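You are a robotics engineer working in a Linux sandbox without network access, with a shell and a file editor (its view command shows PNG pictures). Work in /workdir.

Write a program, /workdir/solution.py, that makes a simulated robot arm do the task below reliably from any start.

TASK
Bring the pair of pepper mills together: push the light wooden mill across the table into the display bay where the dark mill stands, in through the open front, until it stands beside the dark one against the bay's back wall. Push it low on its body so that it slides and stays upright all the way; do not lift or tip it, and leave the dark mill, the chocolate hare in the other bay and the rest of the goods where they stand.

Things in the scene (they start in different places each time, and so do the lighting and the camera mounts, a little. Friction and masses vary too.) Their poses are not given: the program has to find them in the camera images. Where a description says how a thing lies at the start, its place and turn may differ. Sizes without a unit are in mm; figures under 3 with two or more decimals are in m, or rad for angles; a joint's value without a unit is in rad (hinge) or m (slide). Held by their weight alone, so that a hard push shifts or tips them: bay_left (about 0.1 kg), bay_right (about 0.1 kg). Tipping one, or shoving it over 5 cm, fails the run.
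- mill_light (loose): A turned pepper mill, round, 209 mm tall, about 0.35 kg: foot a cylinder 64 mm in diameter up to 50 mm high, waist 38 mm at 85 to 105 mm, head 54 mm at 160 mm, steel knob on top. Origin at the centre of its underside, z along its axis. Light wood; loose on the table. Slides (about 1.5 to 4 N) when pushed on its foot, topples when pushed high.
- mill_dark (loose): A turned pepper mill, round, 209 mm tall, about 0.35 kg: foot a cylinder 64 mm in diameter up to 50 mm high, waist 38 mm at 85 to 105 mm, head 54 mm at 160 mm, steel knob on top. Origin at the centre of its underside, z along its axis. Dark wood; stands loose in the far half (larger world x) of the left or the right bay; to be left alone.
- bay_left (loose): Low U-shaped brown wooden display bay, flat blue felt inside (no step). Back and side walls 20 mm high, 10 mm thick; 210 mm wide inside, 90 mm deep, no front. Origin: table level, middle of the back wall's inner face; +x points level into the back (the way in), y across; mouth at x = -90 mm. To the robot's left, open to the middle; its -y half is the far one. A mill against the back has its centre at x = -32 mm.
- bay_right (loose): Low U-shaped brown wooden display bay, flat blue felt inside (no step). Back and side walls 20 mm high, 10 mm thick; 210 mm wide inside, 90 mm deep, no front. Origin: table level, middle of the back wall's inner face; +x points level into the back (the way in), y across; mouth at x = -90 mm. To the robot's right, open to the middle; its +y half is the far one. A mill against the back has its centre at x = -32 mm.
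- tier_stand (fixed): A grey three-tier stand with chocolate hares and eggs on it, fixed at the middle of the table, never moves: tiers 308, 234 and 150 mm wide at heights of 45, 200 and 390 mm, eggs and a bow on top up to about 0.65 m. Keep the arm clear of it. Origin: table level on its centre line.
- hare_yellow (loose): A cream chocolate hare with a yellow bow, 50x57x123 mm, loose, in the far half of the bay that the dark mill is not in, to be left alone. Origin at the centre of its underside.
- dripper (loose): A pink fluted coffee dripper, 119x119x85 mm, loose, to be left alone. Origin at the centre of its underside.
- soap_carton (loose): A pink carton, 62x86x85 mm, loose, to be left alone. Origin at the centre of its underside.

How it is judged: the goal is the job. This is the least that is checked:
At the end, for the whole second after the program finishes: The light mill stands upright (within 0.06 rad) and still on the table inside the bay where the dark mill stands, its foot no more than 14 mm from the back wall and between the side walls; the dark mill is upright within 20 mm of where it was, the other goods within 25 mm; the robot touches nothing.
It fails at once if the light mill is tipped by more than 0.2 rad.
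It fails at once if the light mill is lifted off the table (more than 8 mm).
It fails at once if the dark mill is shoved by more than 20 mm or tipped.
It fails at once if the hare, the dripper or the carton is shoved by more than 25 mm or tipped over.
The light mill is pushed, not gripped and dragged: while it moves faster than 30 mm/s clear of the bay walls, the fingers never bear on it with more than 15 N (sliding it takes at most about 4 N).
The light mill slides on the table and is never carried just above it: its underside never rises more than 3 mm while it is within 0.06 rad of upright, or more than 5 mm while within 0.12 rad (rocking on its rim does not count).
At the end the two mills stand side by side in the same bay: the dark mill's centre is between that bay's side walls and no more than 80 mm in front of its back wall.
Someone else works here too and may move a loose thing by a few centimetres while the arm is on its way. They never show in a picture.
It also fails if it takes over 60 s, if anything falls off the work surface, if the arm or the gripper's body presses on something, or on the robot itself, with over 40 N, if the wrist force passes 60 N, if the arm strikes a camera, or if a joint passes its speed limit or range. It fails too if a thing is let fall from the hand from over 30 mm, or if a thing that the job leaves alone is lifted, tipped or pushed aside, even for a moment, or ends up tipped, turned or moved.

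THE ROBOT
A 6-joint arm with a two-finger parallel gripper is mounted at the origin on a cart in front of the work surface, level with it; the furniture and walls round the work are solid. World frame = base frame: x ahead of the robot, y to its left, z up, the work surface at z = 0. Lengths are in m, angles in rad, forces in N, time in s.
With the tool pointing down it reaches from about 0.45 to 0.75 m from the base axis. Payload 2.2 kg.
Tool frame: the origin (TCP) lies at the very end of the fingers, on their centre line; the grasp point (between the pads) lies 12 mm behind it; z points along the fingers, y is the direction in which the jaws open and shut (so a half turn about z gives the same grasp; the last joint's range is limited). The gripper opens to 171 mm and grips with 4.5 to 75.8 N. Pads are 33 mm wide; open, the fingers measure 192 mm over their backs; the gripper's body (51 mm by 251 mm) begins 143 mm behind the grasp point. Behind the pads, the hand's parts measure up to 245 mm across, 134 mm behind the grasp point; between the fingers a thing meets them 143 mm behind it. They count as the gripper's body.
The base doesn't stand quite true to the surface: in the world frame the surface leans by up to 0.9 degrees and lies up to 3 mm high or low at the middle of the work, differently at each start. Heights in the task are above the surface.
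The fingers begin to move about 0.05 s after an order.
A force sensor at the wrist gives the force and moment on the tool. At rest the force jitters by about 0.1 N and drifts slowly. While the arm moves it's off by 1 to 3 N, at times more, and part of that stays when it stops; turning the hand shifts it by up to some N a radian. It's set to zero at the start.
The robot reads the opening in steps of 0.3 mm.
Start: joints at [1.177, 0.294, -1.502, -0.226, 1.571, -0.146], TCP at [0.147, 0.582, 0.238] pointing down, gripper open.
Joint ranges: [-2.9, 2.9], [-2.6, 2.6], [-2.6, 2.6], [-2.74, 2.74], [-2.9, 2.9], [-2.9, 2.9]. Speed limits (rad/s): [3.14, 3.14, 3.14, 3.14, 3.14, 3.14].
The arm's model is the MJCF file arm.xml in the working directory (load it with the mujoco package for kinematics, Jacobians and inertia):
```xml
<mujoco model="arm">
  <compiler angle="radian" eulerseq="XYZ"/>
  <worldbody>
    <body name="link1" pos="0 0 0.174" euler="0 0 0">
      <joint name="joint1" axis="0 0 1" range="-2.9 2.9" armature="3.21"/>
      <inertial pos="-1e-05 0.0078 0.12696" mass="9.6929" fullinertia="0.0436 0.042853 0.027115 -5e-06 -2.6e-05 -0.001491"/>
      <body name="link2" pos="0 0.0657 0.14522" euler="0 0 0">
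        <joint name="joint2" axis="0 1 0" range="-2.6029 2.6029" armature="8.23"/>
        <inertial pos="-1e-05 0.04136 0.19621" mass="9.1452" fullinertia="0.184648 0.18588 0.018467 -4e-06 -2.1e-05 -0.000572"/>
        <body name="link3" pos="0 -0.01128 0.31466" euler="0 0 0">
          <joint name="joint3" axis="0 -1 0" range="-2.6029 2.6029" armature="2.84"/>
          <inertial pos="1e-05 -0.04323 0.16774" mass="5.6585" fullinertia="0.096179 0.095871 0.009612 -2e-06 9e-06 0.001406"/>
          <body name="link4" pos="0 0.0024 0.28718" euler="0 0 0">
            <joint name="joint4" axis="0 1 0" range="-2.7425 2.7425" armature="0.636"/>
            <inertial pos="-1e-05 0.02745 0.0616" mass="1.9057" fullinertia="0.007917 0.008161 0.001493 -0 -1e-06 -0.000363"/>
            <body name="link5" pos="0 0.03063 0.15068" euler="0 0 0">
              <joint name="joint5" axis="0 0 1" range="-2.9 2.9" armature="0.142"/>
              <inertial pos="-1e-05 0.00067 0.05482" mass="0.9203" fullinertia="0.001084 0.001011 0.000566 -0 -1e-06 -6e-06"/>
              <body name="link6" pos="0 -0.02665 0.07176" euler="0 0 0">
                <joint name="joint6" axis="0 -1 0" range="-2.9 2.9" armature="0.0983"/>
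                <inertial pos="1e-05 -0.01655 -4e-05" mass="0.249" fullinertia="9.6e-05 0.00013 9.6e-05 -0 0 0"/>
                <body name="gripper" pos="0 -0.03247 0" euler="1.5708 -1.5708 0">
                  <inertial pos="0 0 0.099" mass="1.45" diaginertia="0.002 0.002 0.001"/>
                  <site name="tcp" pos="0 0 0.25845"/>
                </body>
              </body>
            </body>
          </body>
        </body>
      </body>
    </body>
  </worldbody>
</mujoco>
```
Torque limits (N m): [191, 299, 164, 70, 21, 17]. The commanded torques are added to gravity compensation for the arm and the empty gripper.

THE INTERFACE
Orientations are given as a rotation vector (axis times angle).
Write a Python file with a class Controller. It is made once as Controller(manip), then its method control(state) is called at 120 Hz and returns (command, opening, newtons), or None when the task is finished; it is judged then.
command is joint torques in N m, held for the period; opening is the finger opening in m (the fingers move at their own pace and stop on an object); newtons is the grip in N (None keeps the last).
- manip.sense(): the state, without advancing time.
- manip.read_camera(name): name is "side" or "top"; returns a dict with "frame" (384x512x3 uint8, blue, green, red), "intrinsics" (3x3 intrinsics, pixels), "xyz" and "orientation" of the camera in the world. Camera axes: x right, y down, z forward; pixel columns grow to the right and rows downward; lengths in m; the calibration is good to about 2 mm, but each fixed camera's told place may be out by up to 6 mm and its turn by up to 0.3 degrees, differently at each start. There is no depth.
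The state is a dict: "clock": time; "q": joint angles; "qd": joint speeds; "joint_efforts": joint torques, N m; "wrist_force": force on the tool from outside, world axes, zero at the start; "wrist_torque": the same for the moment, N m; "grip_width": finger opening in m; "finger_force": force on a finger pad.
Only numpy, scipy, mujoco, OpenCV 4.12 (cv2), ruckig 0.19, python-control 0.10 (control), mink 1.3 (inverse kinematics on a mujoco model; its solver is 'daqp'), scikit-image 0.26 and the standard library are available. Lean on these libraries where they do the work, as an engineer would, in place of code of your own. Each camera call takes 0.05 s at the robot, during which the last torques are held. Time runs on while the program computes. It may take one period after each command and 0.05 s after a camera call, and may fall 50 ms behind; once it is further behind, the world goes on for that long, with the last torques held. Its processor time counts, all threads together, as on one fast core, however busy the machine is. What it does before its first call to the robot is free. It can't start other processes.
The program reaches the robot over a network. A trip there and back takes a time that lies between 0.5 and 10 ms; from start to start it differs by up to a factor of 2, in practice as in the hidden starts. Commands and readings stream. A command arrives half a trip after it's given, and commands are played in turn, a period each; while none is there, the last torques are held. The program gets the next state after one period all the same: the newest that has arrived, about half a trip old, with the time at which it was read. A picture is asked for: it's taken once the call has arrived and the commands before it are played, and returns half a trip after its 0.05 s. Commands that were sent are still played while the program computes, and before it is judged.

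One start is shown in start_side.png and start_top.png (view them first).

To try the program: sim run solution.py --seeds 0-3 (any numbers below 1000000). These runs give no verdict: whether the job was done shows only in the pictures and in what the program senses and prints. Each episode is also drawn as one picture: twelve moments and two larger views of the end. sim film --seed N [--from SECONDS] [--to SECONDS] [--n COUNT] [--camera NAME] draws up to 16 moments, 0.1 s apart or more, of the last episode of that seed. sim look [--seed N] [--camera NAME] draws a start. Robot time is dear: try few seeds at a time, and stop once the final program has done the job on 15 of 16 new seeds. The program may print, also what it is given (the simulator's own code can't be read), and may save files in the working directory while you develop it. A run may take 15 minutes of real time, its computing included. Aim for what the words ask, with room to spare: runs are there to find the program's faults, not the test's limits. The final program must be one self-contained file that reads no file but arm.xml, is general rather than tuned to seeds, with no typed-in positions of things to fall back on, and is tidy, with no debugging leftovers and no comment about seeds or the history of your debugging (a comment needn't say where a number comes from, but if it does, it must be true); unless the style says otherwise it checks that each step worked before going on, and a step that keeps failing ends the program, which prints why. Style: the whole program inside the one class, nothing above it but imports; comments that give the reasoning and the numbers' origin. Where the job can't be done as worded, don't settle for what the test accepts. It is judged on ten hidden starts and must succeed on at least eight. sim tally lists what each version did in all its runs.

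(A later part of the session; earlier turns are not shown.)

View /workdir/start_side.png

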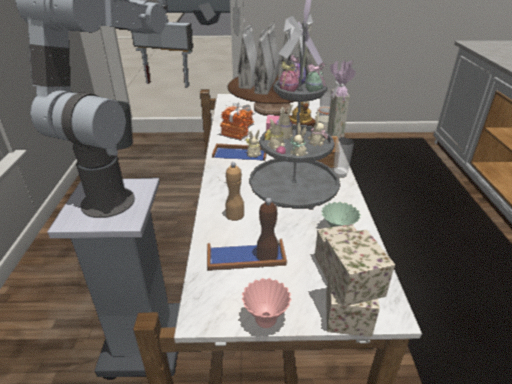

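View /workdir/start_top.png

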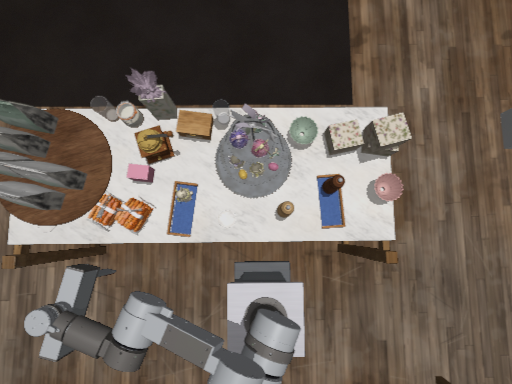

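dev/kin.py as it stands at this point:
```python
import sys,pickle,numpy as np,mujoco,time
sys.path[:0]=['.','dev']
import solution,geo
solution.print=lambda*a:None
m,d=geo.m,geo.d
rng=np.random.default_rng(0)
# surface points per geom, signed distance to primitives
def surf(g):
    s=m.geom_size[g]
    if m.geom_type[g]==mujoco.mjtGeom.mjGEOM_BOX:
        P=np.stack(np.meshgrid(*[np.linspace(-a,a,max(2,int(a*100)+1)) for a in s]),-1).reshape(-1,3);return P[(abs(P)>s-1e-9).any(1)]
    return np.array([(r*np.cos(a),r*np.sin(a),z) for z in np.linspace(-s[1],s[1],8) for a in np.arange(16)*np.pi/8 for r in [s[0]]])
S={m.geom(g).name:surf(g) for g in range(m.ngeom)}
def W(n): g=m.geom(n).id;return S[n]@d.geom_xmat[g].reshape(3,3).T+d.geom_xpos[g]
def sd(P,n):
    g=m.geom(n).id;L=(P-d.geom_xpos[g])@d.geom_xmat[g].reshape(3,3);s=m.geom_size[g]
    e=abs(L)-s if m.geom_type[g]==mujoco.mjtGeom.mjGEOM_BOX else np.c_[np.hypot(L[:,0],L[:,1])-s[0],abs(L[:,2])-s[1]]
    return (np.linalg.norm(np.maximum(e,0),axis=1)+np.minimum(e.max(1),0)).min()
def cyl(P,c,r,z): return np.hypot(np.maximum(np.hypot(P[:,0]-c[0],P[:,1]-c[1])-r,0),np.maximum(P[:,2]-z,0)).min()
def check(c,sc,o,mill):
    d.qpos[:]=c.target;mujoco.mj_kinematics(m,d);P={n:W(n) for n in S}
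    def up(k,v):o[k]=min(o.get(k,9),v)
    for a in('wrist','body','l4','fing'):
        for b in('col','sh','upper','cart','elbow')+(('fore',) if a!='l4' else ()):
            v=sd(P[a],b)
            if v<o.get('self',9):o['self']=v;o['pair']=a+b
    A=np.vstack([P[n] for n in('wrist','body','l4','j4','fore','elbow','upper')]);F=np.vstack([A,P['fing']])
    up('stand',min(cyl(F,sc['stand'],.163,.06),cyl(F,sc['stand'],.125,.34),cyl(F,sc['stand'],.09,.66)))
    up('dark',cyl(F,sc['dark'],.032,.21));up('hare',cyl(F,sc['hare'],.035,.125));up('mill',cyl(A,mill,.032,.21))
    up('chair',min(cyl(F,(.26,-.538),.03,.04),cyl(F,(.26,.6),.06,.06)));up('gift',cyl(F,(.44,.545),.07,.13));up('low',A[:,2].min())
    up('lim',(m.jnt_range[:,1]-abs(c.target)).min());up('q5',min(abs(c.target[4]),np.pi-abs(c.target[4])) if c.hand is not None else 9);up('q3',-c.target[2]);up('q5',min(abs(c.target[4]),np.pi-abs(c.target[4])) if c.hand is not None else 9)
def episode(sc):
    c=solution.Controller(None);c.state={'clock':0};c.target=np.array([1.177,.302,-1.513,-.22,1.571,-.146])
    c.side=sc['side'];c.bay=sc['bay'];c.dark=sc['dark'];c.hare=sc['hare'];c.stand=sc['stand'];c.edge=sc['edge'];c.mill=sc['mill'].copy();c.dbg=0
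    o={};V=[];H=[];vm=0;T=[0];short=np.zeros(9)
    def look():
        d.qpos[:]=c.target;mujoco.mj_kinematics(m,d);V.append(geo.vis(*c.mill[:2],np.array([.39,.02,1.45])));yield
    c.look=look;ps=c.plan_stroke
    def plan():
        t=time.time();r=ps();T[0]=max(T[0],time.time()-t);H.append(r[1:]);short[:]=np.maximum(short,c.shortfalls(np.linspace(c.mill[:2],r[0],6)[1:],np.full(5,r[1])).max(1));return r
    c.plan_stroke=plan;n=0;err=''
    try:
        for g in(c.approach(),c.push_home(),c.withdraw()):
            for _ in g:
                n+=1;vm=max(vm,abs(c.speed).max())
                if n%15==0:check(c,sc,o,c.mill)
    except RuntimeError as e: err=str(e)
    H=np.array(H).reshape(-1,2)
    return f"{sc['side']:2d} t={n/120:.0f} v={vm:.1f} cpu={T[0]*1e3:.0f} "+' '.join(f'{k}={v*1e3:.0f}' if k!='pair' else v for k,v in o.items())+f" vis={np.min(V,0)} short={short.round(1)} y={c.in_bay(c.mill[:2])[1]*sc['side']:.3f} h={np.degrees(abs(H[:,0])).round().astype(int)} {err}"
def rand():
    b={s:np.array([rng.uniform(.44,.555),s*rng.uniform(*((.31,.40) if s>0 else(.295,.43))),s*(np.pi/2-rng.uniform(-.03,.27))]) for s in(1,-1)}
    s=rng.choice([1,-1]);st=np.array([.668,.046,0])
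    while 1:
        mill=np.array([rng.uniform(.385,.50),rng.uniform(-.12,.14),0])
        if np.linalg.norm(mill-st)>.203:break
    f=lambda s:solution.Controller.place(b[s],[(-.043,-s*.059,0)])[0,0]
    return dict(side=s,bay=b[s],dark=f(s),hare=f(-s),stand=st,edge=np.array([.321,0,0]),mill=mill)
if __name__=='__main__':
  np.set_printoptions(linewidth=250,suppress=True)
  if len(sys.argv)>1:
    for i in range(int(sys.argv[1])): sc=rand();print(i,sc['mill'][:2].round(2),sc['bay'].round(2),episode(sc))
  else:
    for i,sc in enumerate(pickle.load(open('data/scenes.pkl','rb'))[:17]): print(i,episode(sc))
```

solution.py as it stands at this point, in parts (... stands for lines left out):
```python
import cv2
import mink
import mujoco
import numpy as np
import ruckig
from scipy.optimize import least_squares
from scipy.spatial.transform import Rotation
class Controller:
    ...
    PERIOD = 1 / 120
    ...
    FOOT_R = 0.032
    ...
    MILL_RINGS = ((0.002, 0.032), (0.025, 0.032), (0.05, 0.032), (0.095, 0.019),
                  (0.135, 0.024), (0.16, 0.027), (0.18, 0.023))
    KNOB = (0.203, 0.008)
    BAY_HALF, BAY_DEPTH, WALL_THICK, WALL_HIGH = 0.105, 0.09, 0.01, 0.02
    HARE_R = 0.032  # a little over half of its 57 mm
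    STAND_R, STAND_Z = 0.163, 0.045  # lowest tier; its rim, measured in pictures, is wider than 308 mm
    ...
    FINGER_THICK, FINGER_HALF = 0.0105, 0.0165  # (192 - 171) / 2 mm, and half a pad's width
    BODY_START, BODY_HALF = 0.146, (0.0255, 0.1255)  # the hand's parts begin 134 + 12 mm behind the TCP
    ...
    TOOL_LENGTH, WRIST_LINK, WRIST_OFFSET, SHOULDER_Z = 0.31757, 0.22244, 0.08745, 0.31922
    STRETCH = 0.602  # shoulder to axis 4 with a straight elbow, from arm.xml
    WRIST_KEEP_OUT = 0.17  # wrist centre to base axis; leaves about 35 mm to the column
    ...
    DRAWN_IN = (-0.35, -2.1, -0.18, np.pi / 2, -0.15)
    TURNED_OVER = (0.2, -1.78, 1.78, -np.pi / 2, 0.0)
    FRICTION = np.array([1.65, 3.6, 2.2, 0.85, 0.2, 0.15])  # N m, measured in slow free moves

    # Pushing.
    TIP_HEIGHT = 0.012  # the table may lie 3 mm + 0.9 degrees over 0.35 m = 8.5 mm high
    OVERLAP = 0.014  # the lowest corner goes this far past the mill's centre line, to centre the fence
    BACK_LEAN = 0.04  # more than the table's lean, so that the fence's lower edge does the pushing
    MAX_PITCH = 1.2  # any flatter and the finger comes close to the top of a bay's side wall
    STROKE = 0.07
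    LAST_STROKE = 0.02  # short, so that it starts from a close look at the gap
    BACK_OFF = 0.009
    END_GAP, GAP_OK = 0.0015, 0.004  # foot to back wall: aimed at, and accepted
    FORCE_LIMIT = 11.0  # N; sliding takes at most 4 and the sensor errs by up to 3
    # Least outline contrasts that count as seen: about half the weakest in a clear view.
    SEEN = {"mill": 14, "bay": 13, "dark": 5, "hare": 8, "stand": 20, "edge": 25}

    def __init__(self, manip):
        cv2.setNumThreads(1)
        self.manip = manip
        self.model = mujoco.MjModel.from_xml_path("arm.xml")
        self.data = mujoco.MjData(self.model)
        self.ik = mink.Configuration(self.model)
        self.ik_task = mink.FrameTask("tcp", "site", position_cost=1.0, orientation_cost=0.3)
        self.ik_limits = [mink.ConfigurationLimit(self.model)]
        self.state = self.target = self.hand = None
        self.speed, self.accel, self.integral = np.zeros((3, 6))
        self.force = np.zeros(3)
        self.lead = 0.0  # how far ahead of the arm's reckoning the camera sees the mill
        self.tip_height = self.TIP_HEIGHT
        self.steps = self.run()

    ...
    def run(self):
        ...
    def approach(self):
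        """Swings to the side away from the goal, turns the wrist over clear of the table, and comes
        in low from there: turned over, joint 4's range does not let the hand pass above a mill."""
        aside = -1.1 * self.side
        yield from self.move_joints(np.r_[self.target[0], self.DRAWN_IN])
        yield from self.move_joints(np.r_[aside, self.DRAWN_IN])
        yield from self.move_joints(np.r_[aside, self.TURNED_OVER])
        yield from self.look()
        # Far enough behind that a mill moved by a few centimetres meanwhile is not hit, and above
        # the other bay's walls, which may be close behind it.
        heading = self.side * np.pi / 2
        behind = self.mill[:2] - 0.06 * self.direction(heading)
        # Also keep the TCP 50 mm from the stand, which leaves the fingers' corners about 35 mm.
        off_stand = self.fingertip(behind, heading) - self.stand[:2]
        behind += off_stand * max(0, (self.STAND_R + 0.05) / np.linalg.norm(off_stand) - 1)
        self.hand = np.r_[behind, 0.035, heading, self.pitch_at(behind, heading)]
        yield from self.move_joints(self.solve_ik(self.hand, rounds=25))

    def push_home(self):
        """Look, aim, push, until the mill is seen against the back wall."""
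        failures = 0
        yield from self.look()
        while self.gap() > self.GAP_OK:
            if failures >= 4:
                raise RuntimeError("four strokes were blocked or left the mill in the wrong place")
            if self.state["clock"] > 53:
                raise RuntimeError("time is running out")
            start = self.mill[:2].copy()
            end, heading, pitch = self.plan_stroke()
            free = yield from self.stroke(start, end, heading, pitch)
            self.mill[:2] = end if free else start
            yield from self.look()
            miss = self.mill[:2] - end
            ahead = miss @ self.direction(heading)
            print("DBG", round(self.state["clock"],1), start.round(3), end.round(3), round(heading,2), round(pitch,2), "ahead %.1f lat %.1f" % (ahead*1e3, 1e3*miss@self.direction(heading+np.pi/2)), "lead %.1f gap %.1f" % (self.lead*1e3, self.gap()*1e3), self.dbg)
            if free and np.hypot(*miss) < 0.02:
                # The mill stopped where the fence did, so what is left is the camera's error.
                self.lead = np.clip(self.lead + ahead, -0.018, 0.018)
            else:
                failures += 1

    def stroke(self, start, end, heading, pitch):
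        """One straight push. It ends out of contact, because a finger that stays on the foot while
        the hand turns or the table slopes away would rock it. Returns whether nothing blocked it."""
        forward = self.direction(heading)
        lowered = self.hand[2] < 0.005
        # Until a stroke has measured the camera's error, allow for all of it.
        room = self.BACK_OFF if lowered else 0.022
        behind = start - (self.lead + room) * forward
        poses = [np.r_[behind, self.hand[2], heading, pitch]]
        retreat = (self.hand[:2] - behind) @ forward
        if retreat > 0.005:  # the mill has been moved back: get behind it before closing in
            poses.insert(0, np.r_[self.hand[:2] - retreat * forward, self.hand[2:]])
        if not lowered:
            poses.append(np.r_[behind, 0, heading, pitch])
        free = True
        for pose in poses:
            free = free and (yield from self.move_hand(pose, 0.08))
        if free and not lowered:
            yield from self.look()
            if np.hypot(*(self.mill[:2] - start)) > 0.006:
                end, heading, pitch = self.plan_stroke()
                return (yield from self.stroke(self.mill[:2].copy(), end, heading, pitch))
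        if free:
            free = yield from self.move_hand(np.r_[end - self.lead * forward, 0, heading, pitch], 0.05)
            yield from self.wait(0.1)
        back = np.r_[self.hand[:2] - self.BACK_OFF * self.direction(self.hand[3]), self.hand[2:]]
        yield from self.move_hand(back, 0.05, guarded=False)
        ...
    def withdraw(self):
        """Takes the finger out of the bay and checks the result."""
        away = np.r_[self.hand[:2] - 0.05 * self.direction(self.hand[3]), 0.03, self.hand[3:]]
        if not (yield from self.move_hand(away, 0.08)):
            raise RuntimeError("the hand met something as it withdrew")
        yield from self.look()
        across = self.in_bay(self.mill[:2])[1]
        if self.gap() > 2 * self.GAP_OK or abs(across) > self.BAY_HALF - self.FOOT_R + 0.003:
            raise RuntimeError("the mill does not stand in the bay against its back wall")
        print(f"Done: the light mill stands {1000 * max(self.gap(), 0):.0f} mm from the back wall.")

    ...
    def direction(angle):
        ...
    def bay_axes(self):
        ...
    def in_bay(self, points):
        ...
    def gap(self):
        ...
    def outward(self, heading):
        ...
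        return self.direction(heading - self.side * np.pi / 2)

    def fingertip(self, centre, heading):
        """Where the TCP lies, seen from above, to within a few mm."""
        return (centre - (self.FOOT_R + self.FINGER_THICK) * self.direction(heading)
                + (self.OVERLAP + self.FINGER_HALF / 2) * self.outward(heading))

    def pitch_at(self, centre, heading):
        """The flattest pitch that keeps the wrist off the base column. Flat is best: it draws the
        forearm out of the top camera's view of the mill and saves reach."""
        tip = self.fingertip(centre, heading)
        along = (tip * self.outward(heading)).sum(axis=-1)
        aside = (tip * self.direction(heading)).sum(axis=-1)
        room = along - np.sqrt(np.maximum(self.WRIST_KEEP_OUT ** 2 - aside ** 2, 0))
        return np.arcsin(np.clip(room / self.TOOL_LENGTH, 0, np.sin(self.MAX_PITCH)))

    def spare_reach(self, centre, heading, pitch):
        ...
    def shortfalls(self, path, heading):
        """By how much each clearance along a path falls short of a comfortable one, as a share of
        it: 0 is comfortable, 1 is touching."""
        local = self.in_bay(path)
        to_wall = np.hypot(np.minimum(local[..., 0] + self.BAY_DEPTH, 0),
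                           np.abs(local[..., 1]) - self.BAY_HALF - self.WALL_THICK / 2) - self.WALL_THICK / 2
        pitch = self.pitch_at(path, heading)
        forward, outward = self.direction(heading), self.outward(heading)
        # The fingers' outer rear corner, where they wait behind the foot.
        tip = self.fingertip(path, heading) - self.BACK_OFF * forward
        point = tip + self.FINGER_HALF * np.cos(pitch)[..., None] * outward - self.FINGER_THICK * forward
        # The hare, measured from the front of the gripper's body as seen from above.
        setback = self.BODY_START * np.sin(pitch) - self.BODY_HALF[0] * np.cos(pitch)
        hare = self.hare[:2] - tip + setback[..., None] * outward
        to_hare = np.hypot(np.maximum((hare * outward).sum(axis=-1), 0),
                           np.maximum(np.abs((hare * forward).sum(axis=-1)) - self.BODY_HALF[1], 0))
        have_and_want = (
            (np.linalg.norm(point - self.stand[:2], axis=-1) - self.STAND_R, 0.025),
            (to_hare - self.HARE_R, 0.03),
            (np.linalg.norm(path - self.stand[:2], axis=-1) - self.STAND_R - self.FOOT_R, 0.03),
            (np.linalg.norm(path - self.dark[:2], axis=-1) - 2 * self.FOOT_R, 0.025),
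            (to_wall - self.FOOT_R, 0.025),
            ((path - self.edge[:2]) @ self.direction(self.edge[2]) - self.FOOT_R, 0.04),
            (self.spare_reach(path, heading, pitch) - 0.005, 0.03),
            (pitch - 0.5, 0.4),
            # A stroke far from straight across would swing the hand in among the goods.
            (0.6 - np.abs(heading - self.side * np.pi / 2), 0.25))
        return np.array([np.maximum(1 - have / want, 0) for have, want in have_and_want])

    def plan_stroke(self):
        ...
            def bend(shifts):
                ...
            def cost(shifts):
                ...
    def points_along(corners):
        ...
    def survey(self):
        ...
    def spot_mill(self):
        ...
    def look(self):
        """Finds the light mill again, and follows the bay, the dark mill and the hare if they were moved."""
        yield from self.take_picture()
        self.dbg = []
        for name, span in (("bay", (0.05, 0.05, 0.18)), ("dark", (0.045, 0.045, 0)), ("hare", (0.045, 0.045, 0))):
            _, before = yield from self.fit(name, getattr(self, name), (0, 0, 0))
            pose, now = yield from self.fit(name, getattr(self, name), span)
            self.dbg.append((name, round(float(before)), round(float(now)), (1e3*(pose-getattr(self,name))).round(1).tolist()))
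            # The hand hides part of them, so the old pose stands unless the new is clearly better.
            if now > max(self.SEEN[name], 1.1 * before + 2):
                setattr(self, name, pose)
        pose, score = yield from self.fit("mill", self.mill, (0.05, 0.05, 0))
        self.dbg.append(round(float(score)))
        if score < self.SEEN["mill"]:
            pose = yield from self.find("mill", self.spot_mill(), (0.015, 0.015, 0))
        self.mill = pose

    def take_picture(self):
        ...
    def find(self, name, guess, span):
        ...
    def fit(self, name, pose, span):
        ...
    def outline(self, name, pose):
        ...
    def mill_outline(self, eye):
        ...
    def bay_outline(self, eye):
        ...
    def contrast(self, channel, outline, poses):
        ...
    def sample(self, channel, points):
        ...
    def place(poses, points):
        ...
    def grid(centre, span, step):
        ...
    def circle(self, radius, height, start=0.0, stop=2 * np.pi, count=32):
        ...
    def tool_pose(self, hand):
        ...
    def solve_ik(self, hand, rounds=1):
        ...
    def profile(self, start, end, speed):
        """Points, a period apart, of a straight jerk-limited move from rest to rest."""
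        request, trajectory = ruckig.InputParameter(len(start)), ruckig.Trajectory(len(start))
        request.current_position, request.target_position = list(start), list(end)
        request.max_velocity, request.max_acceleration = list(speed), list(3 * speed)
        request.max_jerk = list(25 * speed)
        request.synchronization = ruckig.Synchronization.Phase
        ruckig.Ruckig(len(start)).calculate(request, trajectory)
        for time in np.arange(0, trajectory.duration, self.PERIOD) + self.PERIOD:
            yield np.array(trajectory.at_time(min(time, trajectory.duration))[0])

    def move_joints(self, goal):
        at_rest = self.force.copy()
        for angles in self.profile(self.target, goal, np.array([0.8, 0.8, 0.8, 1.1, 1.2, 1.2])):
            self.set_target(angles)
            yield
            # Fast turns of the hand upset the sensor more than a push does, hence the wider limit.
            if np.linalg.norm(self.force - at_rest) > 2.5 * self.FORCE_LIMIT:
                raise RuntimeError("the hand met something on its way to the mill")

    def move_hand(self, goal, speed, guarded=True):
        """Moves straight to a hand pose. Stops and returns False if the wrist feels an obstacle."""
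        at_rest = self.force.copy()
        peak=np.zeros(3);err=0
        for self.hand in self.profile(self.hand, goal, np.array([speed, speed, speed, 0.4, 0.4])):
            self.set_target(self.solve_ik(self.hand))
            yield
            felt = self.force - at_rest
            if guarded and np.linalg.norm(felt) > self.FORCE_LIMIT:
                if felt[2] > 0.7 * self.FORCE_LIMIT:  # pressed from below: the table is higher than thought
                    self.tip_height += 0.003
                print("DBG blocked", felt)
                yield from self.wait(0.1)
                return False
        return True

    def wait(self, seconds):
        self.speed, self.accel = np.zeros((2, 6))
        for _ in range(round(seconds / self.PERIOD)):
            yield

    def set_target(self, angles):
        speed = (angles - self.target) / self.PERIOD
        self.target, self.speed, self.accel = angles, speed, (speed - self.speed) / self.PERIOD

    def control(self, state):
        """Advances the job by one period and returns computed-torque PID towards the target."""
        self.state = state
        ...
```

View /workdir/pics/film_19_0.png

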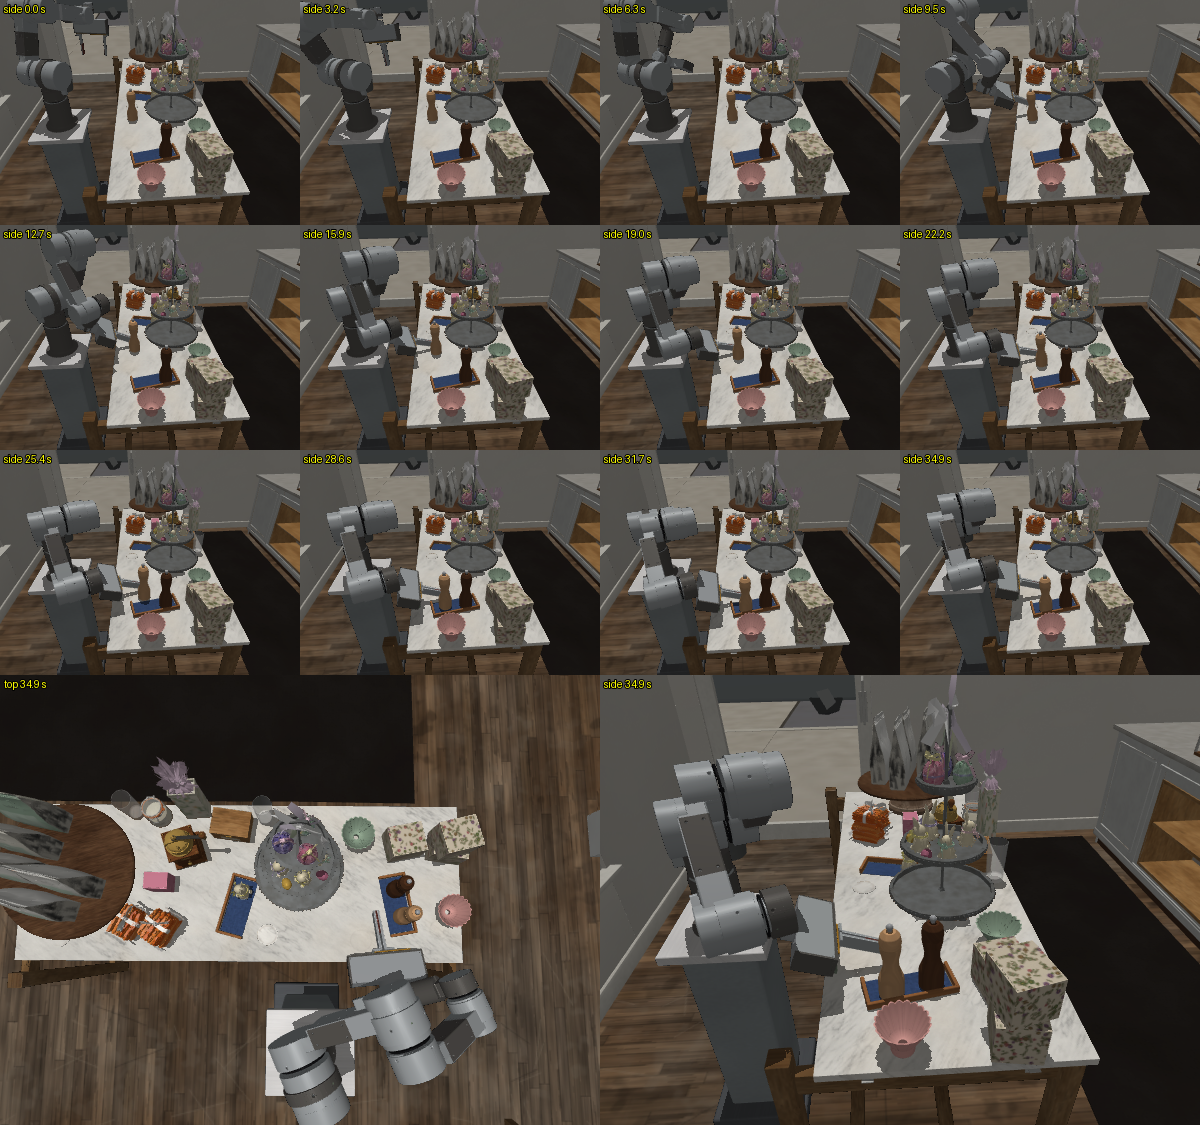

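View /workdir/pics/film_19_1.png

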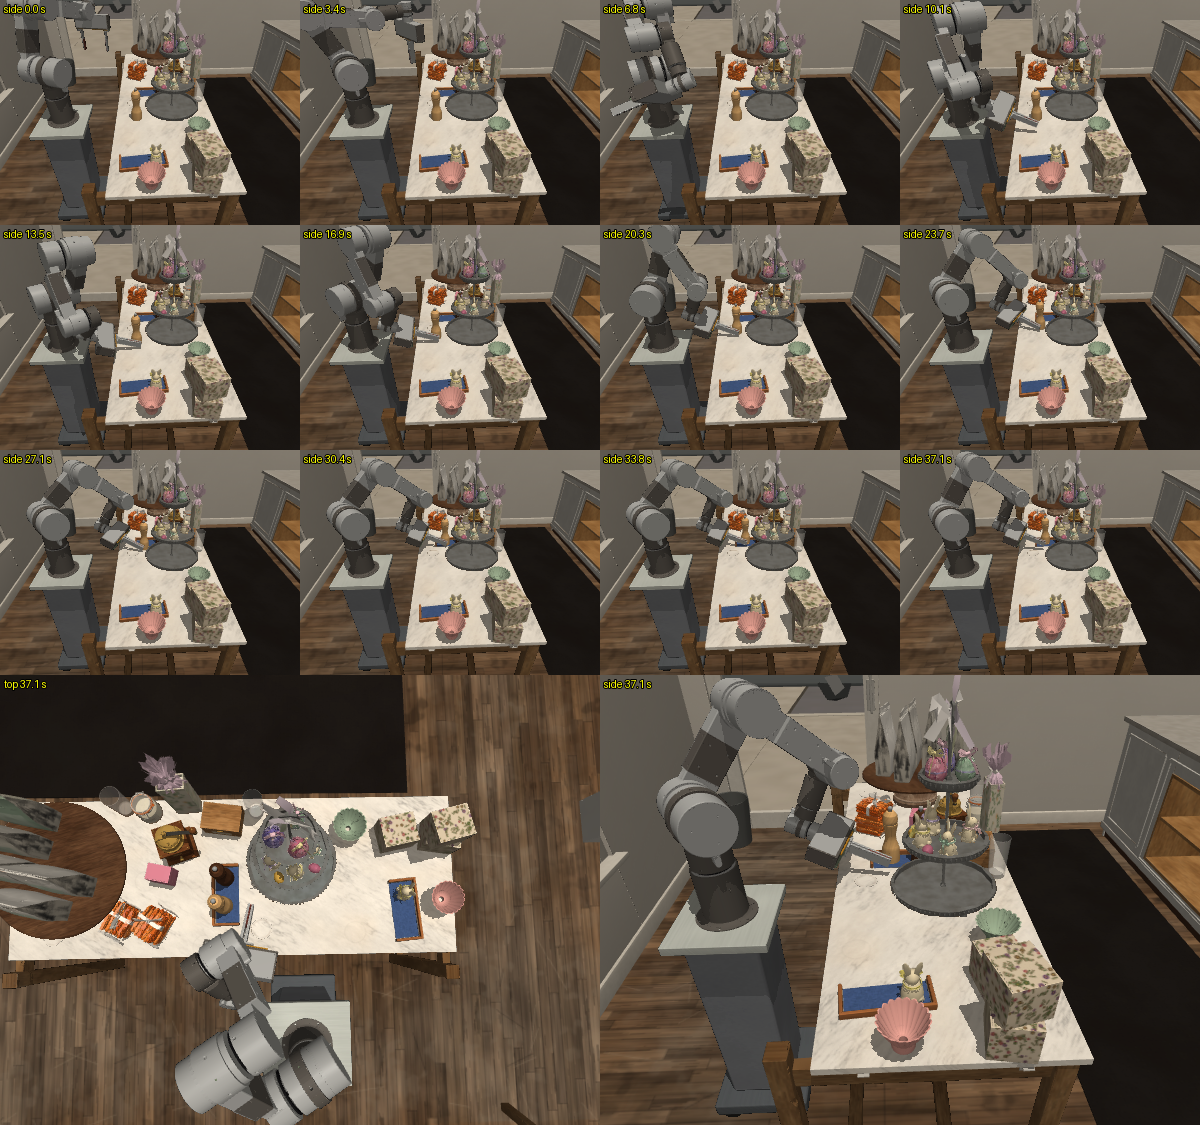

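```bash
cd /workdir; cat > dev/cal_tail.py <<'E'

Base=Controller
class Controller(Base):
    log=[]
    def control(self,st):
        r=Base.control(self,st)
        if self.hand is not None and r is not None:
            p=self.data.site_xpos[0].copy();self.data.qpos[:]=self.target;mujoco.mj_kinematics(self.model,self.data)
            self.log.append(np.r_[st['clock'],p-self.data.site_xpos[0],self.force,self.hand,st['grip_width']])
        return r
    def withdraw(self):
        import pickle,time
        b0=self.bay.copy();f=self.direction(self.hand[3]);h=self.hand.copy();h[:2]+=self.BACK_OFF*f
        for k in (0,2,4,6,9):
            yield from self.move_hand(h+np.r_[f*k*1e-3,0,0,0],.03);yield from self.wait(.1)
            yield from self.move_hand(h-np.r_[f*.009,0,0,0],.05)
            yield from self.take_picture()
            b,_=yield from self.fit('bay',b0,(.015,.015,.06));self.mill,_=yield from self.fit('mill',self.mill,(.015,.015,0))
            self.bay=b0;g0=self.gap();pt=self.in_bay(self.place(b,[(0,self.side*.04,0)])[0,0,:2])[0]
            print('CAL',k,'gap to first bay pose %.1f, wall moved %.1f'%(g0*1e3,pt*1e3))
        yield from self.move_hand(self.hand-np.r_[f*.03,0,0,0],.05);yield from self.wait(.3)
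        f0=self.force[2]
        for i in range(600):
            self.hand[2]-=.005/120;self.set_target(self.solve_ik(self.hand));yield
            if self.force[2]-f0>2:break
        print('CAL touch at',self.hand[2],self.log[-1][3]);yield from self.wait(.01)
        yield from self.move_hand(self.hand+[0,0,.04,0,0],.05,False)
        pickle.dump(np.array(self.log),open(f'/workdir/data/cal{self.side}.pkl','wb'))
E
cat solution.py dev/cal_tail.py > dev/cal.py; sim run dev/cal.py --seeds 2-3 | grep -v 'DBG find'; python - <<'E'
import pickle,glob,numpy as np,cv2
ims=[]
for f in glob.glob('/workdir/data/cal*.pkl'):
    L=pickle.load(open(f,'rb'));t=L[:,0]-L[0,0]
    for n,Y in(('err mm',L[:,1:4]*1e3),('F',L[:,4:7]),('y',L[:,8:9])):
        W,H=1800,220;im=np.full((H,W,3),255,'u1');lo,hi=Y.min(),Y.max()
        cv2.line(im,(0,int(H-5+lo/(hi-lo)*(H-10))),(W,int(H-5+lo/(hi-lo)*(H-10))),(200,200,200))
        for y,c in zip(Y.T,[(200,0,0),(0,150,0),(0,0,200)]): cv2.polylines(im,[np.c_[t/t[-1]*W,H-5-(y-lo)/(hi-lo)*(H-10)].astype('i4')],False,c)
        cv2.putText(im,f'{n} {lo:.2f} {hi:.2f} grip {L[-1,-1]}',(0,15),0,.5,(0,0,0));ims.append(im)
cv2.imwrite('/workdir/pics/p.png',np.vstack(ims))
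E
```

View /workdir/pics/p.png

```text
seed 2: ran (45.43 s)
  peaks (forces smoothed over 0.04 s; joint_speed as a share of its limit): {'wrist_N': 3.2, 'joint_speed': 0.44}; upsets: ['mill_light was moved 19 mm at 7.8 s']
  printed:
    DBG pale {1: np.float32(168.78676), -1: np.float32(62.283573)}
    DBG 14.8 [ 0.48  -0.037] [ 0.498 -0.107] -1.32 1.2 ahead 0.7 lat -1.1 lead 0.0 gap 158.9 [('bay', 38, 38, [0.0, 0.0, 0.0]), ('dark', 20, 20, [0.0, 0.0, 0.0]), ('hare', 21, 21, [-0.3, 0.0, 0.0]), 37]
    DBG 18.6 [ 0.497 -0.108] [ 0.509 -0.177] -1.39 1.2 ahead 0.2 lat 2.8 lead 0.7 gap 90.6 [('bay', 34, 35, [-0.3, 0.3, 3.8]), ('dark', 20, 20, [0.0, 0.0, 0.0]), ('hare', 21, 21, [0.0, 0.0, 0.0]), 42]
    DBG 22.9 [ 0.512 -0.177] [ 0.499 -0.212] -1.92 1.2 ahead -2.2 lat -0.5 lead 0.9 gap 57.7 [('bay', 35, 35, [0.0, 0.3, 0.0]), ('dark', 20, 20, [0.3, -0.3, 0.0]), ('hare', 21, 21, [-0.3, 0.0, 0.0]), 46]
    DBG 26.2 [ 0.5   -0.209] [ 0.491 -0.246] -1.82 1.2 ahead -0.0 lat 2.6 lead -1.3 gap 19.9 [('bay', 33, 33, [-0.3, 0.6, -3.8]), ('dark', 20, 20, [0.3, -0.3, 0.0]), ('hare', 21, 21, [0.0, 0.0, 0.0]), 44]
    DBG 28.8 [ 0.493 -0.247] [ 0.488 -0.265] -1.82 1.2 ahead -0.8 lat 0.5 lead -1.3 gap 2.1 [('bay', 27, 27, [-0.9, 0.9, -18.7]), ('dark', 20, 20, [0.0, 0.0, 0.0]), ('hare', 20, 21, [-0.3, 0.0, 0.0]), 43]
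    CAL 0 gap to first bay pose 2.1, wall moved -1.7
    CAL 2 gap to first bay pose 1.2, wall moved -1.1
    CAL 4 gap to first bay pose -0.4, wall moved 0.2
    CAL 6 gap to first bay pose -2.3, wall moved 1.9
    CAL 9 gap to first bay pose -5.1, wall moved 5.9
    CAL touch at -0.014916666666666755 0.000135703234218576
seed 3: ran (55.05 s)
  peaks (forces smoothed over 0.04 s; joint_speed as a share of its limit): {'wrist_N': 2.83, 'joint_speed': 0.39}; upsets: ['mill_light was moved 25 mm at 7.1 s']
  printed:
    DBG pale {1: np.float32(177.43056), -1: np.float32(49.615326)}
    DBG 13.8 [0.418 0.078] [0.42  0.016] -1.53 1.07 ahead 5.5 lat -3.0 lead 0.0 gap 389.4 [('bay', 38, 38, [0.0, 0.0, 0.0]), ('dark', 20, 20, [0.0, 0.0, 0.0]), ('hare', 22, 22, [0.0, 0.0, 0.0]), 33]
    DBG 17.4 [0.417 0.01 ] [ 0.422 -0.051] -1.5 1.01 ahead -0.6 lat 0.4 lead 5.5 gap 328.7 [('bay', 38, 38, [0.0, 0.0, 0.0]), ('dark', 20, 20, [0.0, 0.0, 0.0]), ('hare', 22, 22, [0.0, 0.0, 0.0]), 34]
    DBG 20.9 [ 0.422 -0.051] [ 0.427 -0.112] -1.49 1.04 ahead -0.3 lat 0.6 lead 4.9 gap 267.6 [('bay', 38, 38, [0.0, 0.0, 0.0]), ('dark', 20, 20, [-0.3, 0.0, 0.0]), ('hare', 22, 22, [0.0, 0.0, 0.0]), 35]
    DBG 24.8 [ 0.428 -0.112] [ 0.433 -0.173] -1.49 1.2 ahead -0.0 lat -0.3 lead 4.7 gap 206.1 [('bay', 38, 38, [0.0, 0.0, 0.0]), ('dark', 20, 20, [0.0, 0.0, 0.0]), ('hare', 22, 22, [0.0, 0.0, 0.0]), 33]
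    DBG 28.2 [ 0.433 -0.173] [ 0.438 -0.235] -1.5 1.2 ahead -0.6 lat 0.0 lead 4.6 gap 145.2 [('bay', 38, 38, [0.0, 0.0, 0.0]), ('dark', 20, 20, [-0.3, 0.0, 0.0]), ('hare', 22, 22, [0.0, 0.0, 0.0]), 35]
    DBG 31.7 [ 0.438 -0.234] [ 0.441 -0.296] -1.52 1.2 ahead 1.2 lat -0.4 lead 4.0 gap 82.1 [('bay', 36, 36, [-0.6, 1.2, -15.0]), ('dark', 20, 20, [-0.3, 0.0, 0.0]), ('hare', 22, 22, [0.0, 0.0, 0.0]), 41]
    DBG 35.3 [ 0.44  -0.297] [ 0.441 -0.358] -1.56 1.2 ahead -0.6 lat -0.9 lead 5.2 gap 22.1 [('bay', 31, 31, [0.6, -1.2, 15.0]), ('dark', 20, 20, [0.0, 0.0, 0.0]), ('hare', 22, 22, [0.0, 0.0, 0.0]), 41]
    DBG 37.8 [ 0.44  -0.357] [ 0.44  -0.378] -1.56 1.2 ahead -0.3 lat -0.3 lead 4.6 gap 1.8 [('bay', 28, 28, [-0.3, 0.3, -7.5]), ('dark', 20, 20, [-0.6, 0.0, 0.0]), ('hare', 22, 22, [0.0, 0.0, 0.0]), 38]
    CAL 0 gap to first bay pose 1.8, wall moved -0.6
    CAL 2 gap to first bay pose 0.9, wall moved 0.6
    CAL 4 gap to first bay pose -1.6, wall moved 2.8
    CAL 6 gap to first bay pose -3.5, wall moved 4.8
    CAL 9 gap to first bay pose -6.6, wall moved 7.0
    CAL touch at -0.01737500000000005 0.0004470092094174122
seed 2 drawn, picture: /workdir/pics/film_21_2.png
seed 3 drawn, picture: /workdir/pics/film_21_3.png
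2 run
```

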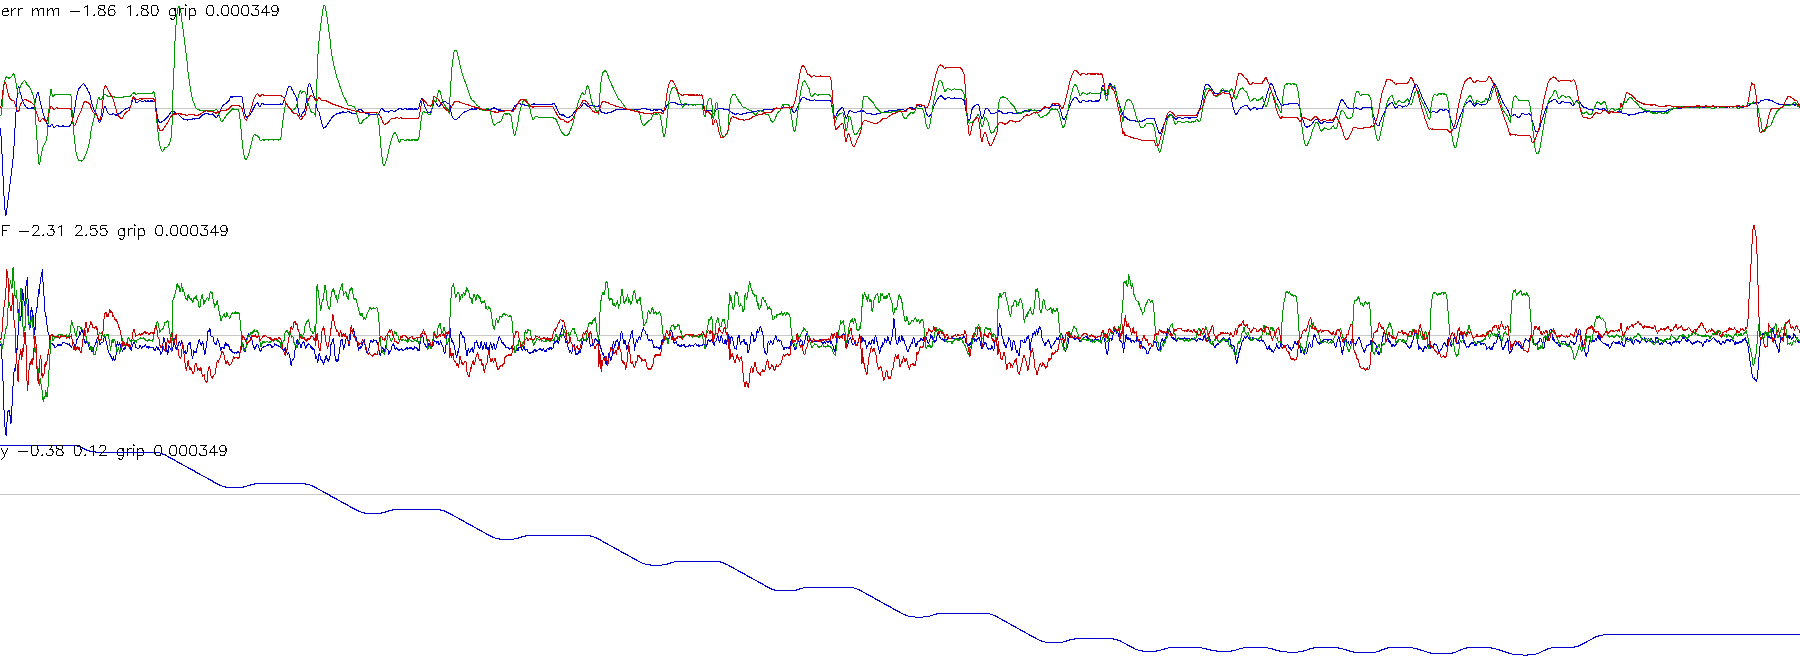

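```bash
cd /workdir; python - <<'E'
import re
s=open('solution.py').read()
def rep(a,b):
    global s
    assert s.count(a)==1,a
    s=s.replace(a,b)
def sub(a,b,new):
    global s
    i=s.index(a);j=s.index(b,i);s=s[:i]+new+s[j:]
s=re.sub(r'\n *(print\("DBG|self\.dbg|peak=).*','',s)
sub('        # Far enough behind that a mill','    def withdraw','''        # Far enough behind that a mill moved by a few centimetres meanwhile is not hit, and above
        # the other bay's walls, which may be close behind it.
        heading = self.side * np.pi / 2
        behind = self.mill[:2] - 0.06 * self.direction(heading)
        # Draw back towards the robot until the fingers are 30 mm from the stand.
        behind -= max(0, 0.03 - self.finger_room(behind, heading)) * self.outward(heading)
        self.hand = np.r_[behind, 0.035, heading, self.pitch_at(behind, heading)]
        yield from self.move_joints(self.solve_ik(self.hand, rounds=25))
        yield from self.look()
        # Come down 22 mm behind the foot: the camera may be out by 6 mm + 0.3 degrees = 14 mm.
        _, heading, pitch = self.plan_stroke()
        if not ((yield from self.line_up(heading, pitch, 0.022))
                and (yield from self.move_hand(self.hand * (1, 1, 0, 1, 1)))):
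            raise RuntimeError("the hand met something on its way down behind the mill")

    def push_home(self):
        """Look, aim, push, until the mill is seen against the back wall."""
        failures = 0
        yield from self.look()
        while self.gap() > self.GAP_OK:
            if failures >= 4:
                raise RuntimeError("four strokes were blocked or left the mill in the wrong place")
            if self.state["clock"] > 53:  # a stroke and the withdrawal must still fit into 60 s
                raise RuntimeError("time is running out")
            end, heading, pitch = self.plan_stroke()
            finished = yield from self.stroke(end, heading, pitch)
            self.mill[:2] = (self.mill[:2] + end) / 2  # search the whole stroke, in case it missed
            yield from self.look()
            miss = self.mill[:2] - end
            if finished and np.linalg.norm(miss) < 0.02:
                # The mill stopped where the fence did, so what is left is the camera's error.
                self.lead = np.clip(self.lead + miss @ self.direction(heading), -0.018, 0.018)
            else:
                failures += 1

    def line_up(self, heading, pitch, room):
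        """Puts the fence `room` behind the mill. Returns whether it got there."""
        forward = self.direction(heading)
        behind = self.mill[:2] - (self.lead + room) * forward
        behind -= np.clip(0.02 - self.finger_room(behind, heading), 0, self.DRAW_IN) * self.outward(heading)
        retreat = (self.hand[:2] - behind) @ forward
        if retreat > 0.005:  # the mill has been moved back: get behind it before closing in
            if not (yield from self.move_hand(self.hand - np.r_[retreat * forward, 0, 0, 0])):
                return False
        return (yield from self.move_hand(np.r_[behind, self.hand[2], heading, pitch]))

    def stroke(self, end, heading, pitch):
        """One straight push. It ends out of contact, because a finger that stays on the foot while
        the hand turns or the table slopes away would rock it. Returns whether nothing blocked it."""
        finished = yield from self.line_up(heading, pitch, self.BACK_OFF)
        if finished:
            forward = self.direction(heading)
            travel = (end - self.hand[:2]) @ forward - self.lead
            finished = yield from self.move_hand(self.hand + np.r_[travel * forward, 0, 0, 0], self.PUSH_SPEED)
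            yield from self.wait(0.1)
        back = self.hand - np.r_[self.BACK_OFF * self.direction(self.hand[3]), 0, 0, 0]
        yield from self.move_hand(back, guarded=False)
        return finished

''')
rep("self.move_hand(away, 0.08)","self.move_hand(away)")
sub('''        # The fingers' outer rear corner''','''        # The hare, measured''','''        tip = self.fingertip(path, heading)
''')
rep("(np.linalg.norm(point - self.stand[:2], axis=-1) - self.STAND_R, 0.025)","(self.finger_room(path - self.BACK_OFF * forward, heading) + self.DRAW_IN, 0.02)")
rep('''    def pitch_at(''','''    def finger_room(self, centre, heading):
        """Distance from the fingers' outer rear corner to the stand's lowest tier."""
        corner = (self.fingertip(centre, heading) - self.FINGER_THICK * self.direction(heading)
                  + self.FINGER_HALF * np.cos(self.MAX_PITCH) * self.outward(heading))
        return np.linalg.norm(corner - self.stand[:2], axis=-1) - self.STAND_R

    def pitch_at(''')
rep("self.FINGER_HALF / 2) * self.outward","self.FINGER_HALF * np.cos(self.MAX_PITCH)) * self.outward")
rep('''    BACK_LEAN =''','''    DRAW_IN = 0.008  # as much of that overlap as may be given up beside the stand
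    BACK_LEAN =''')
rep('''    STROKE = 0.07
''','''    STROKE = 0.07  # the mill strays sideways by a few mm in this length, well within the fence
''')
rep('''    BACK_OFF = 0.009
''','''    BACK_OFF = 0.009  # between strokes; room to turn the hand without brushing the foot
    PUSH_SPEED = 0.055  # m/s; far too slow for the first touch to rock the mill
''')
rep("0.0015, 0.004","0.001, 0.003")
rep("self.gap() > 2 * self.GAP_OK","self.gap() > self.GAP_OK + 0.004")
rep('''        across = self.in_bay(self.mill[:2])[1]
''','''        across = self.in_bay(self.mill[:2])[1]
        # The few mm added to each limit are for the scatter between pictures.
''')
sub('    # Least outline','\n\n    def __init__','''    # Least outline contrasts that count as seen: a quarter to a third of those in a clear view,
    # because glare can halve them.
    SEEN = {"mill": 10, "bay": 13, "dark": 5, "hare": 5, "stand": 15, "edge": 18}''')
rep('self.fit("mill", self.mill, (0.05, 0.05, 0))','self.fit("mill", self.mill, (0.055, 0.075, 0))')
sub('    def move_joints','    def wait','''    def move_joints(self, goal):
        at_rest = self.force.copy()
        for angles in self.profile(self.target, goal, np.array([0.8, 0.8, 0.8, 1.1, 1.2, 1.2])):
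            yield from self.follow(angles)
            # Fast turns of the hand upset the sensor more than a push does, hence the wider limit.
            if np.linalg.norm(self.force - at_rest) > 2 * self.FORCE_LIMIT:
                raise RuntimeError("the hand met something on its way to the mill")

    def move_hand(self, goal, speed=0.08, guarded=True):
        """Moves straight to a hand pose. Stops and returns False if the wrist feels an obstacle."""
        at_rest = self.force.copy()
        for hand in self.profile(self.hand, goal, np.array([speed, speed, speed, 0.4, 0.4])):
            self.hand = hand
            yield from self.follow(self.solve_ik(hand))
            felt = self.force - at_rest
            if guarded and np.linalg.norm(felt) > self.FORCE_LIMIT:
                if felt[2] > 0.7 * self.FORCE_LIMIT:  # pressed from below: the table is higher than thought
                    self.tip_height += 0.003
                yield from self.wait(0.1)
                return False
        return True

    def follow(self, angles):
        """Makes angles the target for one period."""
        speed = (angles - self.target) / self.PERIOD
        self.target, self.speed, self.accel = angles, speed, (speed - self.speed) / self.PERIOD
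        yield
        # The wrist sensor cannot feel the arm itself being held up; a lag well beyond friction's can.
        if np.abs(self.target - self.state["q"]).max() > 0.05:
            raise RuntimeError("the arm does not follow its path")

''')
sub('    def set_target','    def control','')
rep("for time in np.arange","for moment in np.arange");rep("min(time, ","min(moment, ")
open('solution.py','w').write(s)
k=open('dev/kin.py').read().replace("c.state={'clock':0};","c.state=type('S',(),{'__getitem__':lambda s,k:0 if k=='clock' else c.target})();")
k=k.replace("    def look():\n","    E=[None];st=c.stroke\n    def stroke(e,*a):\n        r=yield from st(e,*a);E[0]=e;return r\n    c.stroke=stroke\n    def look():\n        if E[0] is not None:c.mill[:2]=E[0]\n")
open('dev/kin.py','w').write(k)
E
export OMP_NUM_THREADS=1; python dev/kin.py > /tmp/a & python dev/kin.py 70 >/tmp/b; wait; cat /tmp/a /tmp/b | python -c "
import sys,re
rows=sys.stdin.read().splitlines()
for k in 't self stand dark hare mill chair gift lim q3 q5'.split():
    v=sorted((int(re.search(r' '+k+r'=(-?\d+)',r)[1]),i) for i,r in enumerate(rows) if ' '+k+'=' in r);print(k,v[-4:] if k=='t' else v[:5])
for r in rows:
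    if re.search(r'stand=1?\d |hare=1?\d |self=1?\d |[a-z]{3} [a-z]{2,} [a-z]{3,} ',r):print(r)
"
```

```text
t [(33, 78), (34, 27), (34, 44), (35, 73)]
self [(12, 83), (18, 49), (19, 59), (20, 34), (24, 47)]
stand [(0, 61), (2, 68), (10, 62), (14, 21), (14, 26)]
dark [(26, 62), (27, 61), (30, 21), (30, 26), (30, 68)]
hare [(24, 12), (34, 41), (50, 77), (52, 66), (53, 19)]
mill [(28, 34), (32, 52), (33, 59), (37, 43), (38, 35)]
chair [(45, 48), (46, 27), (52, 17), (55, 28), (56, 16)]
gift [(25, 15), (31, 77), (38, 63), (42, 37), (46, 78)]
lim [(129, 49), (129, 83), (130, 18), (143, 29), (146, 44)]
q3 [(651, 18), (661, 83), (670, 44), (675, 9), (677, 74)]
q5 [(371, 18), (371, 49), (371, 83), (385, 29), (387, 44)]
2 [0.46 0.05] [ 0.51 -0.35 -1.3 ] -1 t=29 v=1.2 cpu=56 self=42 wristcol stand=17 dark=37 hare=53 mill=81 chair=101 gift=129 low=55 lim=194 q5=435 q3=985 vis=[12 12 12] short=[0.2 0.  0.6 0.  0.  0.  0.  0.  0. ] y=0.041 h=[105 105  94  87  83  83  87  87] 
4 [ 0.49 -0.06] [ 0.48 -0.38 -1.5 ] -1 t=25 v=1.2 cpu=45 self=53 wristcol stand=14 dark=30 hare=147 mill=81 chair=115 gift=145 low=55 lim=302 q5=582 q3=1519 vis=[12 12 12] short=[0.1 0.  0.3 0.  0.  0.  0.  0.  0. ] y=0.035 h=[ 80  79 105 110 102 102] 
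9 [ 0.49 -0.09] [ 0.49 -0.39 -1.39] -1 t=25 v=1.2 cpu=20 self=50 wristcol stand=14 dark=30 hare=104 mill=81 chair=88 gift=144 low=55 lim=305 q5=575 q3=1341 vis=[12 12 12] short=[0. 0. 0. 0. 0. 0. 0. 0. 0.] y=0.038 h=[ 84  83 105 110  99  99] 
24 [0.47 0.12] [ 0.49 -0.41 -1.46] -1 t=33 v=1.2 cpu=84 self=40 wristcol stand=19 dark=40 hare=34 mill=72 chair=56 gift=115 low=55 lim=177 q5=419 q3=681 vis=[12 12 12] short=[0.  0.  0.5 0.  0.  0.  0.  0.  0.1] y=0.040 h=[111 111 100  92  88  86  86  90  90] 
32 [ 0.4  -0.02] [ 0.52 -0.33 -1.37] -1 t=26 v=1.3 cpu=73 self=18 wristsh stand=81 dark=42 hare=178 mill=45 chair=75 gift=156 low=55 lim=129 q5=371 q3=923 vis=[12 12 12] short=[0. 0. 0. 0. 0. 0. 0. 0. 0.] y=0.041 h=[76 71 70 71 76 85 85] 
36 [ 0.46 -0.03] [ 0.45 -0.39 -1.5 ] -1 t=26 v=1.2 cpu=28 self=54 wristcol stand=18 dark=37 hare=100 mill=81 chair=81 gift=141 low=55 lim=200 q5=442 q3=1152 vis=[12 12 12] short=[0.  0.  0.1 0.  0.  0.  0.  0.  0. ] y=0.037 h=[ 95  95 101 103 101  94  94] 
42 [ 0.39 -0.07] [ 0.45 -0.34 -1.44] -1 t=24 v=1.2 cpu=37 self=19 wristsh stand=81 dark=39 hare=176 mill=33 chair=112 gift=156 low=55 lim=153 q5=394 q3=1117 vis=[12 12 12] short=[0. 0. 0. 0. 0. 0. 0. 0. 0.] y=0.039 h=[83 82 85 87 89 89] 
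44 [ 0.49 -0.1 ] [ 0.45 -0.35 -1.48] -1 t=22 v=1.2 cpu=32 self=51 wristcol stand=0 dark=27 hare=123 mill=81 chair=141 gift=143 low=55 lim=311 q5=784 q3=1519 vis=[12 12 12] short=[0.3 0.  0.  0.2 0.  0.  0.  0.  0.1] y=0.039 h=[110 110 111 111 110 110] 
45 [0.45 0.13] [0.44 0.34 1.3 ]  1 t=23 v=1.2 cpu=22 self=52 wristcol stand=10 dark=26 hare=123 mill=60 chair=153 gift=179 low=55 lim=305 q5=717 q3=1519 vis=[12 12 12] short=[0.  0.  0.  0.2 0.  0.1 0.  0.  0.1] y=0.043 h=[111 111 111 103 103] 
47 [0.46 0.08] [ 0.46 -0.37 -1.44] -1 t=30 v=1.2 cpu=46 self=40 wristcol stand=17 dark=40 hare=57 mill=67 chair=83 gift=124 low=55 lim=156 q5=398 q3=899 vis=[12 12 12] short=[0.  0.  0.4 0.  0.  0.  0.  0.  0. ] y=0.040 h=[110 110 102  96  91  89  89  89] 
49 [0.46 0.02] [ 0.52 -0.32 -1.31] -1 t=26 v=1.2 cpu=27 self=51 wristcol stand=19 dark=38 hare=52 mill=81 chair=125 gift=137 low=55 lim=225 q5=467 q3=1153 vis=[12 12 12] short=[0.1 0.  0.4 0.  0.  0.  0.  0.  0. ] y=0.041 h=[98 99 89 84 83 87 87] 
50 [ 0.46 -0.02] [ 0.47 -0.32 -1.39] -1 t=23 v=1.2 cpu=13 self=54 wristcol stand=18 dark=32 hare=137 mill=81 chair=141 gift=141 low=55 lim=274 q5=516 q3=1519 vis=[12 12 12] short=[0.  0.  0.1 0.  0.  0.  0.  0.  0. ] y=0.037 h=[ 95  95 101 101  95  95] 
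51 [ 0.49 -0.11] [ 0.48 -0.32 -1.34] -1 t=21 v=1.2 cpu=20 self=53 wristcol stand=2 dark=30 hare=107 mill=81 chair=141 gift=142 low=55 lim=329 q5=618 q3=1519 vis=[12 12 12] short=[0. 0. 0. 0. 0. 0. 0. 0. 0.] y=0.040 h=[106 107 110  99  99] 
52 [ 0.48 -0.06] [ 0.51 -0.32 -1.57] -1 t=21 v=1.2 cpu=14 self=52 wristcol stand=17 dark=38 hare=79 mill=81 chair=141 gift=146 low=55 lim=300 q5=613 q3=1519 vis=[12 12 12] short=[0. 0. 0. 0. 0. 0. 0. 0. 0.] y=0.036 h=[86 86 94 94 94] 
59 [0.47 0.01] [0.46 0.31 1.47]  1 t=26 v=1.2 cpu=45 self=43 wristcol stand=17 dark=39 hare=130 mill=68 chair=153 gift=164 low=55 lim=229 q5=470 q3=1491 vis=[12 12 12] short=[0.  0.  0.6 0.  0.  0.  0.  0.  0.1] y=0.039 h=[111 111 104  98  92  92] 
66 [ 0.39 -0.04] [ 0.52 -0.4  -1.42] -1 t=28 v=1.4 cpu=53 self=12 wristsh stand=79 dark=43 hare=146 mill=45 chair=57 gift=156 low=55 lim=129 q5=371 q3=661 vis=[12 12 12] short=[0.  0.  0.  0.  0.  0.  0.1 0.  0. ] y=0.043 h=[71 70 70 72 79 88 88]
```

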